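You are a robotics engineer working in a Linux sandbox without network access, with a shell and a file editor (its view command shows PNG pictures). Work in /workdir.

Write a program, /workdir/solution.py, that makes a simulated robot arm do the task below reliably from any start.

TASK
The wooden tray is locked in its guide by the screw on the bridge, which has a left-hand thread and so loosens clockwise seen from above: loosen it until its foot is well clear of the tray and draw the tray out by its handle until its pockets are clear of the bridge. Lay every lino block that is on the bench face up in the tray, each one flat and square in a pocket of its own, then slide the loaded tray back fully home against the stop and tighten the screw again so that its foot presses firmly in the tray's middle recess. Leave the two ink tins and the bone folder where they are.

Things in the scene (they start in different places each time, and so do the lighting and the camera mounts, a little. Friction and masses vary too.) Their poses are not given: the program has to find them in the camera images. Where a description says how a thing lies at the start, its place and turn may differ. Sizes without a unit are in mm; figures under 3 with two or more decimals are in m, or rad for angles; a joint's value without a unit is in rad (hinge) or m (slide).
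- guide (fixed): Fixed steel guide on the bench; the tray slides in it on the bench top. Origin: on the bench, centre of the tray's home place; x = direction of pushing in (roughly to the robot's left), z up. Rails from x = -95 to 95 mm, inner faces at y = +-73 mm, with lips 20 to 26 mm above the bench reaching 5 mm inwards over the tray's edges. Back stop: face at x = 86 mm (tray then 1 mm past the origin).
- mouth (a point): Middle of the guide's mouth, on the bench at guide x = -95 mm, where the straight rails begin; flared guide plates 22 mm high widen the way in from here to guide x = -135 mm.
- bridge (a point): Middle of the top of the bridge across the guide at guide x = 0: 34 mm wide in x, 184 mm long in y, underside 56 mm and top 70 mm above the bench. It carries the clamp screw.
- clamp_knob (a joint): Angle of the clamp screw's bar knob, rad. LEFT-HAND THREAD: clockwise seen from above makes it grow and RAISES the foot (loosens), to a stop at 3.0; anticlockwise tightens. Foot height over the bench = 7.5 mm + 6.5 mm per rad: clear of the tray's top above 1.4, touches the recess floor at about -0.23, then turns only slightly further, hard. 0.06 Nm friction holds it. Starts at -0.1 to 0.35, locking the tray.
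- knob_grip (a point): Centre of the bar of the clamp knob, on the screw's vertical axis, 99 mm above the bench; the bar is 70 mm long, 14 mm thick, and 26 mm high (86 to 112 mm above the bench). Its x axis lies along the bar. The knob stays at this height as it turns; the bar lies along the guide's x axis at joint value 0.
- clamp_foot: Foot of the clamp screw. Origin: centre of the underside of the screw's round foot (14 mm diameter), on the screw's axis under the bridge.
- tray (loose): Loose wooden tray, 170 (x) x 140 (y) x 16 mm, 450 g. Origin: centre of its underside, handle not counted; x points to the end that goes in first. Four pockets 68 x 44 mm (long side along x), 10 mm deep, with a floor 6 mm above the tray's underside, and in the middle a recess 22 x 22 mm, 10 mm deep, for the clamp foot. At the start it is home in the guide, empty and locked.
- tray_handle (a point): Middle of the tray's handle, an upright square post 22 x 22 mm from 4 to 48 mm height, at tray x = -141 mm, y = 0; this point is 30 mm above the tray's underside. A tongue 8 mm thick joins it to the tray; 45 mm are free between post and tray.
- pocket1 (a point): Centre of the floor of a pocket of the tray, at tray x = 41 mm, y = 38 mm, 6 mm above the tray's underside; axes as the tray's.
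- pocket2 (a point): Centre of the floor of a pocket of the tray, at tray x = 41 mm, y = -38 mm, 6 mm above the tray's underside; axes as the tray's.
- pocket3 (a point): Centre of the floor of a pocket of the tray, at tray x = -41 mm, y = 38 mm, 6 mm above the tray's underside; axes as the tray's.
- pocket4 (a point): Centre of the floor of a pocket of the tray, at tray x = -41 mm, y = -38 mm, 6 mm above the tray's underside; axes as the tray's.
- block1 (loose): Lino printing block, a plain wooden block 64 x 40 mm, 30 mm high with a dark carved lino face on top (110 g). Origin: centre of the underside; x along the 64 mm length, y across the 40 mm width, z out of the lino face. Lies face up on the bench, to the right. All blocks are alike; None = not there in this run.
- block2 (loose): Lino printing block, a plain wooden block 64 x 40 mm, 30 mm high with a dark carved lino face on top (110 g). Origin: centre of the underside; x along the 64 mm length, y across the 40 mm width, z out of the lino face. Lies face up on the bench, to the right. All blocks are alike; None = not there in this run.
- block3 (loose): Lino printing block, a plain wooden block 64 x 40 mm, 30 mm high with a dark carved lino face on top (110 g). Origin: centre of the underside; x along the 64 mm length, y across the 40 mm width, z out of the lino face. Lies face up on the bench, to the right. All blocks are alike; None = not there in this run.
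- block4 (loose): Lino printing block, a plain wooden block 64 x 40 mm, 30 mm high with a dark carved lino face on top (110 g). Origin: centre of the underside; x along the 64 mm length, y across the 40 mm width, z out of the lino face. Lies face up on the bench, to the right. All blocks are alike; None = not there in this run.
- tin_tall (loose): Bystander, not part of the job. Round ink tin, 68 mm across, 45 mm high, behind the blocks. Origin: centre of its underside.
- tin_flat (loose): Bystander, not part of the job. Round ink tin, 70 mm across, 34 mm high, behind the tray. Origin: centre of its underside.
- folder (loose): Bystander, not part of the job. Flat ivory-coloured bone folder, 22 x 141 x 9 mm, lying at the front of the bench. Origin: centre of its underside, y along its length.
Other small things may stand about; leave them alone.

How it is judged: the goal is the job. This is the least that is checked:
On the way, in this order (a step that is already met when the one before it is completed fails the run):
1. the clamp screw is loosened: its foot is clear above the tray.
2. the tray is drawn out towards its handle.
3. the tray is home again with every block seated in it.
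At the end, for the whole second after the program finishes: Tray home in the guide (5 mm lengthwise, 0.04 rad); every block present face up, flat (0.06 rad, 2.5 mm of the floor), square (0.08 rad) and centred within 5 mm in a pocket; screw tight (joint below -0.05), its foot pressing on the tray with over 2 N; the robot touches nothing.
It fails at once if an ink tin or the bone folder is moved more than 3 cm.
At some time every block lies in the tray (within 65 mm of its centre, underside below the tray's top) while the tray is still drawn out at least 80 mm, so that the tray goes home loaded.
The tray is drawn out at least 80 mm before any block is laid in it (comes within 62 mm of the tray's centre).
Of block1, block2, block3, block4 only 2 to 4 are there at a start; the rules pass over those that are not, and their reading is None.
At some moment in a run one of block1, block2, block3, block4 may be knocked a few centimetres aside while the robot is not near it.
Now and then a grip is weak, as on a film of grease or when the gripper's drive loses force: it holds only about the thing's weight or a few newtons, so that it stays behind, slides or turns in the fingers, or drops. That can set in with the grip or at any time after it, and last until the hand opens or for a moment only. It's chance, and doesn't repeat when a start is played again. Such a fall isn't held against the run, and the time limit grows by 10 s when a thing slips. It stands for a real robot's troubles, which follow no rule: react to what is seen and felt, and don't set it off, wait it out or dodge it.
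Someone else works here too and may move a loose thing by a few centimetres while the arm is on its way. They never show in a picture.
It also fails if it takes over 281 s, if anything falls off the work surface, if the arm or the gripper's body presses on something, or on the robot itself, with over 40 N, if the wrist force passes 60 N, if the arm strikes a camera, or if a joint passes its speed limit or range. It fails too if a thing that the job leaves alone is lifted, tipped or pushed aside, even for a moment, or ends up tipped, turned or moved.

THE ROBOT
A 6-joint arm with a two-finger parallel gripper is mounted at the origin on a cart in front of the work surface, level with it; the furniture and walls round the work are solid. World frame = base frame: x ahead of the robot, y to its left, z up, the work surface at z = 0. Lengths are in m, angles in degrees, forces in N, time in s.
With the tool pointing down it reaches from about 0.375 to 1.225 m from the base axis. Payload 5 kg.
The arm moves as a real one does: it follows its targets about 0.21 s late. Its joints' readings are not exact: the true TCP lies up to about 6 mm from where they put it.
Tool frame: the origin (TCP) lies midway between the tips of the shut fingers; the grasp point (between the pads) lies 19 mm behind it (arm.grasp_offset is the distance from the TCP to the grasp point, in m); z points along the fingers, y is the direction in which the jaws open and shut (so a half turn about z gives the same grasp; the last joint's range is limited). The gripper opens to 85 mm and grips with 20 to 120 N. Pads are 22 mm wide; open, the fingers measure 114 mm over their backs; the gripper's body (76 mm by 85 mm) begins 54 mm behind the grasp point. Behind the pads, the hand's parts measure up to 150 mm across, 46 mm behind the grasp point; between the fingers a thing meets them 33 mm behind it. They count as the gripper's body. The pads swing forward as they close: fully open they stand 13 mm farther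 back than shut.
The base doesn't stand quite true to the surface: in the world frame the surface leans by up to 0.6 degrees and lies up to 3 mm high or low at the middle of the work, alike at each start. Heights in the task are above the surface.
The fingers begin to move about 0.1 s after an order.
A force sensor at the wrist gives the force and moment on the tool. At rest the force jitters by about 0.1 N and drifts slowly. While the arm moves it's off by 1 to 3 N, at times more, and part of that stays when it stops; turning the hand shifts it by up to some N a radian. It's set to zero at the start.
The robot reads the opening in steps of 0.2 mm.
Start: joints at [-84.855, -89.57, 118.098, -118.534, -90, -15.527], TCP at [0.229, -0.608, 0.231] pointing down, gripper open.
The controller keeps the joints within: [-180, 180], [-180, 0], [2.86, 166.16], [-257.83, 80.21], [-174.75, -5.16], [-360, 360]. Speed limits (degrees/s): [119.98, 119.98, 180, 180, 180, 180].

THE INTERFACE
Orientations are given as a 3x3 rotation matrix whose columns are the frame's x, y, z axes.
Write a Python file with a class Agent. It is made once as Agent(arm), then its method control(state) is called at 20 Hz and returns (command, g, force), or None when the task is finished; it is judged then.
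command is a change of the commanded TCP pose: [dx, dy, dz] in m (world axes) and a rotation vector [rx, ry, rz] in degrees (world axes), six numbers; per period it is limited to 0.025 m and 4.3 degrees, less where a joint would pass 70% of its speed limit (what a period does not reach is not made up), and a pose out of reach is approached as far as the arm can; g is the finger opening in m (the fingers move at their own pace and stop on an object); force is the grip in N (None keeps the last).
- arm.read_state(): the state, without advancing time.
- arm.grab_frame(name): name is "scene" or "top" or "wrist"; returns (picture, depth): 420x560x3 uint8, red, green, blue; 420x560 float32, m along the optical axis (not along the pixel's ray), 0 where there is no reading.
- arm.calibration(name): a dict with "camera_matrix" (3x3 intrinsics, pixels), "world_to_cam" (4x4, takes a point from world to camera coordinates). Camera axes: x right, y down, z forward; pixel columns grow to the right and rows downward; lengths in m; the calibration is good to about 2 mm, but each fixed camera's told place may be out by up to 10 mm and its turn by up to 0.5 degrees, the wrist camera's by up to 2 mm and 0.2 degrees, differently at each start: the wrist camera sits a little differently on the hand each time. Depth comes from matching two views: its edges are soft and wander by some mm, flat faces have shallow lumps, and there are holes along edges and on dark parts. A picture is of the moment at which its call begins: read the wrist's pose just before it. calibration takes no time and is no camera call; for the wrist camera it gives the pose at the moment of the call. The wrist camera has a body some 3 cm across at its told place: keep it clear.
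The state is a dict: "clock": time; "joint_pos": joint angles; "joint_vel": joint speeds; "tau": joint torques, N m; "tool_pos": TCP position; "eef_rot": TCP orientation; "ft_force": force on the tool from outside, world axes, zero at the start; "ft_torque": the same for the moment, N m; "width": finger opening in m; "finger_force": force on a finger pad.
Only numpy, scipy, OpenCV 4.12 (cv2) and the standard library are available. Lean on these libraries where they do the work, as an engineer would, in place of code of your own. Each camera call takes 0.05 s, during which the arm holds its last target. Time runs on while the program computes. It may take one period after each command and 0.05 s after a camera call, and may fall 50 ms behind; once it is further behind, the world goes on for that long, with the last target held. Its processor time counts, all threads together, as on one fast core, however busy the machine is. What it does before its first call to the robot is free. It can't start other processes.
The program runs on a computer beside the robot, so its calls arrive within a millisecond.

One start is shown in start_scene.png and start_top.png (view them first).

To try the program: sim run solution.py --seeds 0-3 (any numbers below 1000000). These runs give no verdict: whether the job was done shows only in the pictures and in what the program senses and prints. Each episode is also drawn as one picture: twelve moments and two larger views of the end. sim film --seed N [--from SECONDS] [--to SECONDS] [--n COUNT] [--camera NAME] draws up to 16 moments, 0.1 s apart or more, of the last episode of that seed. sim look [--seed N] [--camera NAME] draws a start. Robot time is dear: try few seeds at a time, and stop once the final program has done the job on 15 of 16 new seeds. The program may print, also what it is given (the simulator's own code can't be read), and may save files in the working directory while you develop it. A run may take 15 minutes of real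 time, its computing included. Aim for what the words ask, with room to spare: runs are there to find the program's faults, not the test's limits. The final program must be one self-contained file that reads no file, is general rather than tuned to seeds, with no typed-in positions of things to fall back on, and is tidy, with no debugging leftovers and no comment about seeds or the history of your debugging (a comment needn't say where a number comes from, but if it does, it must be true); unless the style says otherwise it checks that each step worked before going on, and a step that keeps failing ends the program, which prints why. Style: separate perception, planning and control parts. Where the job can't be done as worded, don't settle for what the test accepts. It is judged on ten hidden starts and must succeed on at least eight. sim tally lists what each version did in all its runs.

```bash
cd /workdir; ls -la; sim --help; nproc; python3 -V
```

View /workdir/start_scene.png

View /workdir/start_top.png

```text
total 724
drwxr-xr-x  3 agent agent   4096 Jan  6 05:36 .
drwxr-xr-x 23 root  root    4096 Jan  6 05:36 ..
drwxr-xr-x  2 agent agent   4096 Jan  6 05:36 pics
-rw-r--r--  1 agent agent 348061 Jan  1  1970 start_scene.png
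-rw-r--r--  1 agent agent 380896 Jan  1  1970 start_top.png
usage: sim [-h] {run,look,film,tally} ...

positional arguments:
  {run,look,film,tally}

options:
  -h, --help            show this help message and exit
4
Python 3.13.15
```

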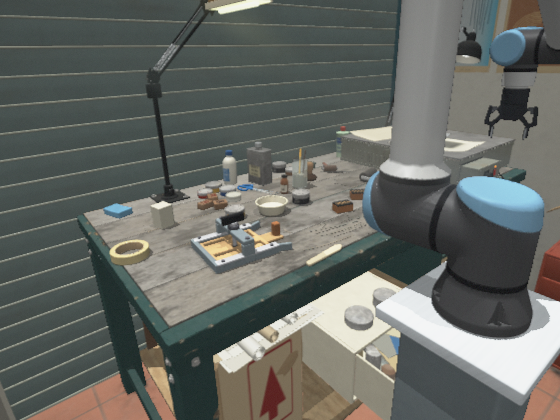

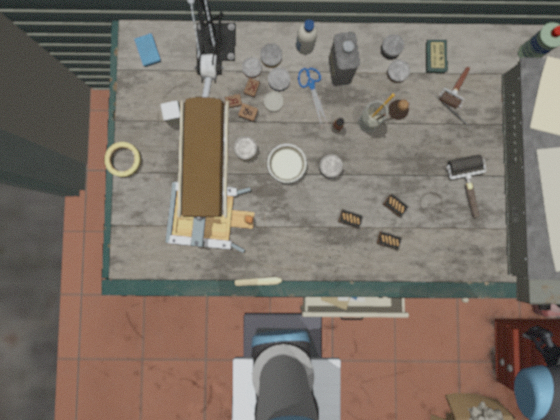

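```bash
cd /workdir; ls -la . pics; for c in run look film tally; do sim $c --help; done; sim tally; for s in 1 2 3 4; do sim look --seed $s --camera top; done; python3 -c "import cv2,scipy,numpy;print(cv2.__version__,scipy.__version__,numpy.__version__)"; python3 -c "import matplotlib"
```

```text
.:
total 724
drwxr-xr-x  3 agent agent   4096 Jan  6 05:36 .
drwxr-xr-x 23 root  root    4096 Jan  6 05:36 ..
drwxr-xr-x  2 agent agent   4096 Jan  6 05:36 pics
-rw-r--r--  1 agent agent 348061 Jan  1  1970 start_scene.png
-rw-r--r--  1 agent agent 380896 Jan  1  1970 start_top.png

pics:
total 8
drwxr-xr-x 2 agent agent 4096 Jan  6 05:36 .
drwxr-xr-x 3 agent agent 4096 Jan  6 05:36 ..
usage: sim run [-h] [--seeds SEEDS] [--film] program

positional arguments:
  program

options:
  -h, --help     show this help message and exit
  --seeds SEEDS
  --film
usage: sim look [-h] [--seed SEED] [--camera CAMERA]

options:
  -h, --help       show this help message and exit
  --seed SEED
  --camera CAMERA
usage: sim film [-h] [--seed SEED] [--from START] [--to STOP] [--n N]
                [--camera CAMERA]

options:
  -h, --help       show this help message and exit
  --seed SEED
  --from START
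  --to STOP
  --n N
  --camera CAMERA
usage: sim tally [-h] [program]

positional arguments:
  program

options:
  -h, --help  show this help message and exit
no runs yet
picture: /workdir/pics/look_1.png
picture: /workdir/pics/look_2.png
picture: /workdir/pics/look_3.png
picture: /workdir/pics/look_4.png
4.12.0 1.16.1 2.3.5
Traceback (most recent call last):
  File "<string>", line 1, in <module>
    import matplotlib
ModuleNotFoundError: No module named 'matplotlib'
```

```bash
cd /workdir; python3 -c "
import cv2,numpy as np
I=[cv2.imread(f'pics/look_{s}.png') for s in (1,2,3,4)]
print(I[0].shape)
cv2.imwrite('pics/m.png',np.vstack([np.hstack(I[:2]),np.hstack(I[2:])]))"
```

View /workdir/pics/m.png

```text
(420, 560, 3)
```

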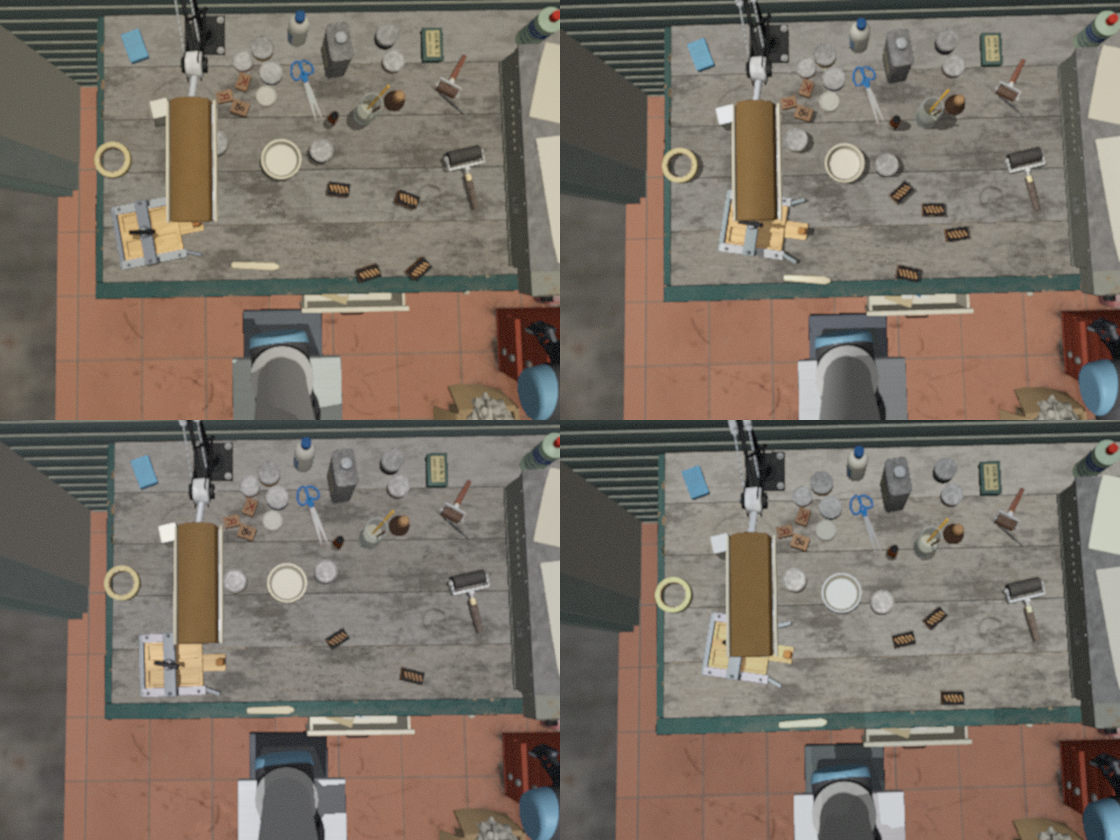

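```bash
cd /workdir; mkdir -p d; cat > p0.py <<'E'
import numpy as np,pickle
class Agent:
    def __init__(s,arm): s.arm=arm
    def control(s,st):
        a=s.arm; o={}
        print(st, a.grasp_offset, [x for x in dir(a) if not x.startswith('_')])
        for n in('scene','top','wrist'):
            c=a.calibration(n); o[n]=(c,)+tuple(a.grab_frame(n)); print(n,c,np.linalg.inv(c['world_to_cam']))
        pickle.dump((st,o),open('d/p0.pkl','wb'))
E
sim run p0.py --seeds 0; ls d pics
```

```text
seed 0: ran (1.45 s)
  peaks (forces smoothed over 0.04 s; joint_speed as a share of its limit): {'wrist_N': 0.04, 'joint_speed': 0.0}
  printed:
    {'clock': 0.0, 'joint_pos': array([ -84.85521446,  -89.57057311,  118.09837345, -118.5334466 ,
            -90.00016409,  -15.52759414]), 'joint_vel': array([ 0.06193867, -0.04706401, -0.15698469, -0.05374976, -0.14727278,
            0.00322625]), 'tau': array([-4.76526531e-01, -4.14698411e+01, -4.15484534e+01, -4.12135651e+00,
           -1.49309612e-03,  2.13539270e-03]), 'tool_pos': array([ 0.22945984, -0.60816906,  0.23134351]), 'eef_rot': array([[ 3.53023857e-01, -9.35614320e-01,  5.98446137e-06],
           [-9.35614316e-01, -3.53023856e-01, -9.84057985e-05],
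           [ 9.41825319e-05,  2.91404468e-05, -9.99999995e-01]]), 'ft_force': array([0., 0., 0.]), 'ft_torque': array([-8.25586388e-05, -1.16162642e-03,  7.02679905e-04]), 'finger_force': 0.0, 'width': 0.08532000000000001} 0.0187 ['MotionError', 'calibration', 'grab_frame', 'grasp_offset', 'read_state']
    scene {'camera_matrix': array([[367.26286246,   0.        , 280.80594645],
           [  0.        , 367.26286246, 202.78200901],
           [  0.        ,   0.        ,   1.        ]]), 'world_to_cam': array([[-0.65926351, -0.75105235, -0.03594438,  0.40046793],
           [-0.25578959,  0.26896838, -0.92856217,  0.22556467],
           [ 0.7070667 , -0.60297295, -0.36943241,  0.81039104],
           [ 0.        ,  0.        ,  0.        ,  1.        ]])} [[-0.65926351 -0.25578959  0.7070667  -0.25128953]
     [-0.75105235  0.26896838 -0.60297295  0.7287465 ]
     [-0.03594438 -0.92856217 -0.36943241  0.5232301 ]
     [ 0.          0.          0.          1.        ]]
    top {'camera_matrix': array([[465.33629514,   0.        , 277.80097504],
           [  0.        , 465.33629514, 201.93879428],
           [  0.        ,   0.        ,   1.        ]]), 'world_to_cam': array([[-1.59880130e-04, -9.99964767e-01, -8.39283997e-03,
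             4.12486695e-02],
           [-9.95861428e-01,  9.21991860e-04, -9.08799551e-02,
             6.40180874e-01],
           [ 9.08844912e-02,  8.34357570e-03, -9.95826488e-01,
             1.34460900e+00],
           [ 0.00000000e+00,  0.00000000e+00,  0.00000000e+00,
             1.00000000e+00]])} [[-1.59880130e-04 -9.95861428e-01  9.08844912e-02  5.15333929e-01]
     [-9.99964767e-01  9.21991860e-04  8.34357570e-03  2.94381276e-02]
     [-8.39283997e-03 -9.08799551e-02 -9.95826488e-01  1.39752306e+00]
     [ 0.00000000e+00  0.00000000e+00  0.00000000e+00  1.00000000e+00]]
    wrist {'camera_matrix': array([[417.16914167,   0.        , 280.13158936],
           [  0.        , 417.16914167, 213.61394748],
           [  0.        ,   0.        ,   1.        ]]), 'world_to_cam': array([[-9.35791473e-01, -3.52553287e-01, -7.07026771e-04,
             4.91264849e-03],
           [-3.35305316e-01,  8.89386548e-01,  3.10744128e-01,
             5.77607409e-01],
           [-1.08925044e-01,  2.91028775e-01, -9.50493339e-01,
             5.80418749e-01],
           [ 0.00000000e+00,  0.00000000e+00,  0.00000000e+00,
             1.00000000e+00]])} [[-9.35791473e-01 -3.35305316e-01 -1.08925044e-01  2.61494187e-01]
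     [-3.52553287e-01  8.89386548e-01  2.91028775e-01 -6.80902847e-01]
     [-7.07026771e-04  3.10744128e-01 -9.50493339e-01  3.72199518e-01]
     [ 0.00000000e+00  0.00000000e+00  0.00000000e+00  1.00000000e+00]]
1 run
d:
p0.pkl

pics:
look_1.png
look_2.png
look_3.png
look_4.png
m.png
```

```bash
cd /workdir; cat > v0.py <<'E'
import numpy as np,pickle,cv2
np.set_printoptions(precision=4,suppress=True)
st,o=pickle.load(open('d/p0.pkl','rb'))
def cloud(c,d):
    K=c['camera_matrix'];T=np.linalg.inv(c['world_to_cam']);v,u=np.indices(d.shape)
    P=np.stack([(u-K[0,2])/K[0,0]*d,(v-K[1,2])/K[1,1]*d,d],-1);return P@T[:3,:3].T+T[:3,3]
R=[]
for n in o:
    c,im,d=o[n];P=cloud(c,d);z=P[...,2]
    h=cv2.applyColorMap(np.clip((z+.02)/.14*255,0,255).astype('u1'),cv2.COLORMAP_TURBO);h[d==0]=0
    R.append(np.hstack([im[...,::-1],h]))
    if n=='top':
        print(P[110,200],P[160,200],P[210,185],P[210,220],P[60,207],P[20,200], P[288,105],P[288,500],P[25,120],P[150,520],P[163,286])
    if n=='scene':
        m=(d>0)&(z>.45)&(P[...,0]>.4)&(P[...,0]<.9)&(P[...,1]>.05);print(P[m].min(0),P[m].max(0))
T=np.linalg.inv(o['wrist'][0]['world_to_cam']);print(st['eef_rot'].T@(T[:3,3]-st['tool_pos']),st['eef_rot'].T@T[:3,:3])
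cv2.imwrite('pics/m.png',np.vstack(R))
E
python3 v0.py
```

View /workdir/pics/m.png

```text
[0.5274 0.0537 0.6281] [0.8976 0.1896 0.6952]
[0.7239 0.1566 0.6894] [0.6453 0.1556 0.6883] [0.5684 0.1792 0.6801] [0.5688 0.1257 0.6739] [0.802  0.1458 0.6954] [0.5153 0.0294 1.3975] [ 0.3861  0.5558 -0.0013] [ 0.3871 -0.6147  0.0012] [1.1952 0.5319 0.0101] [ 0.7879 -0.6618  0.0615] [0.7576 0.0164 0.0234]
[ 0.0794 -0.0043 -0.1408] [[-0.0005 -0.9505 -0.3108]
 [ 1.     -0.0002 -0.0009]
 [ 0.0007 -0.3108  0.9505]]
```

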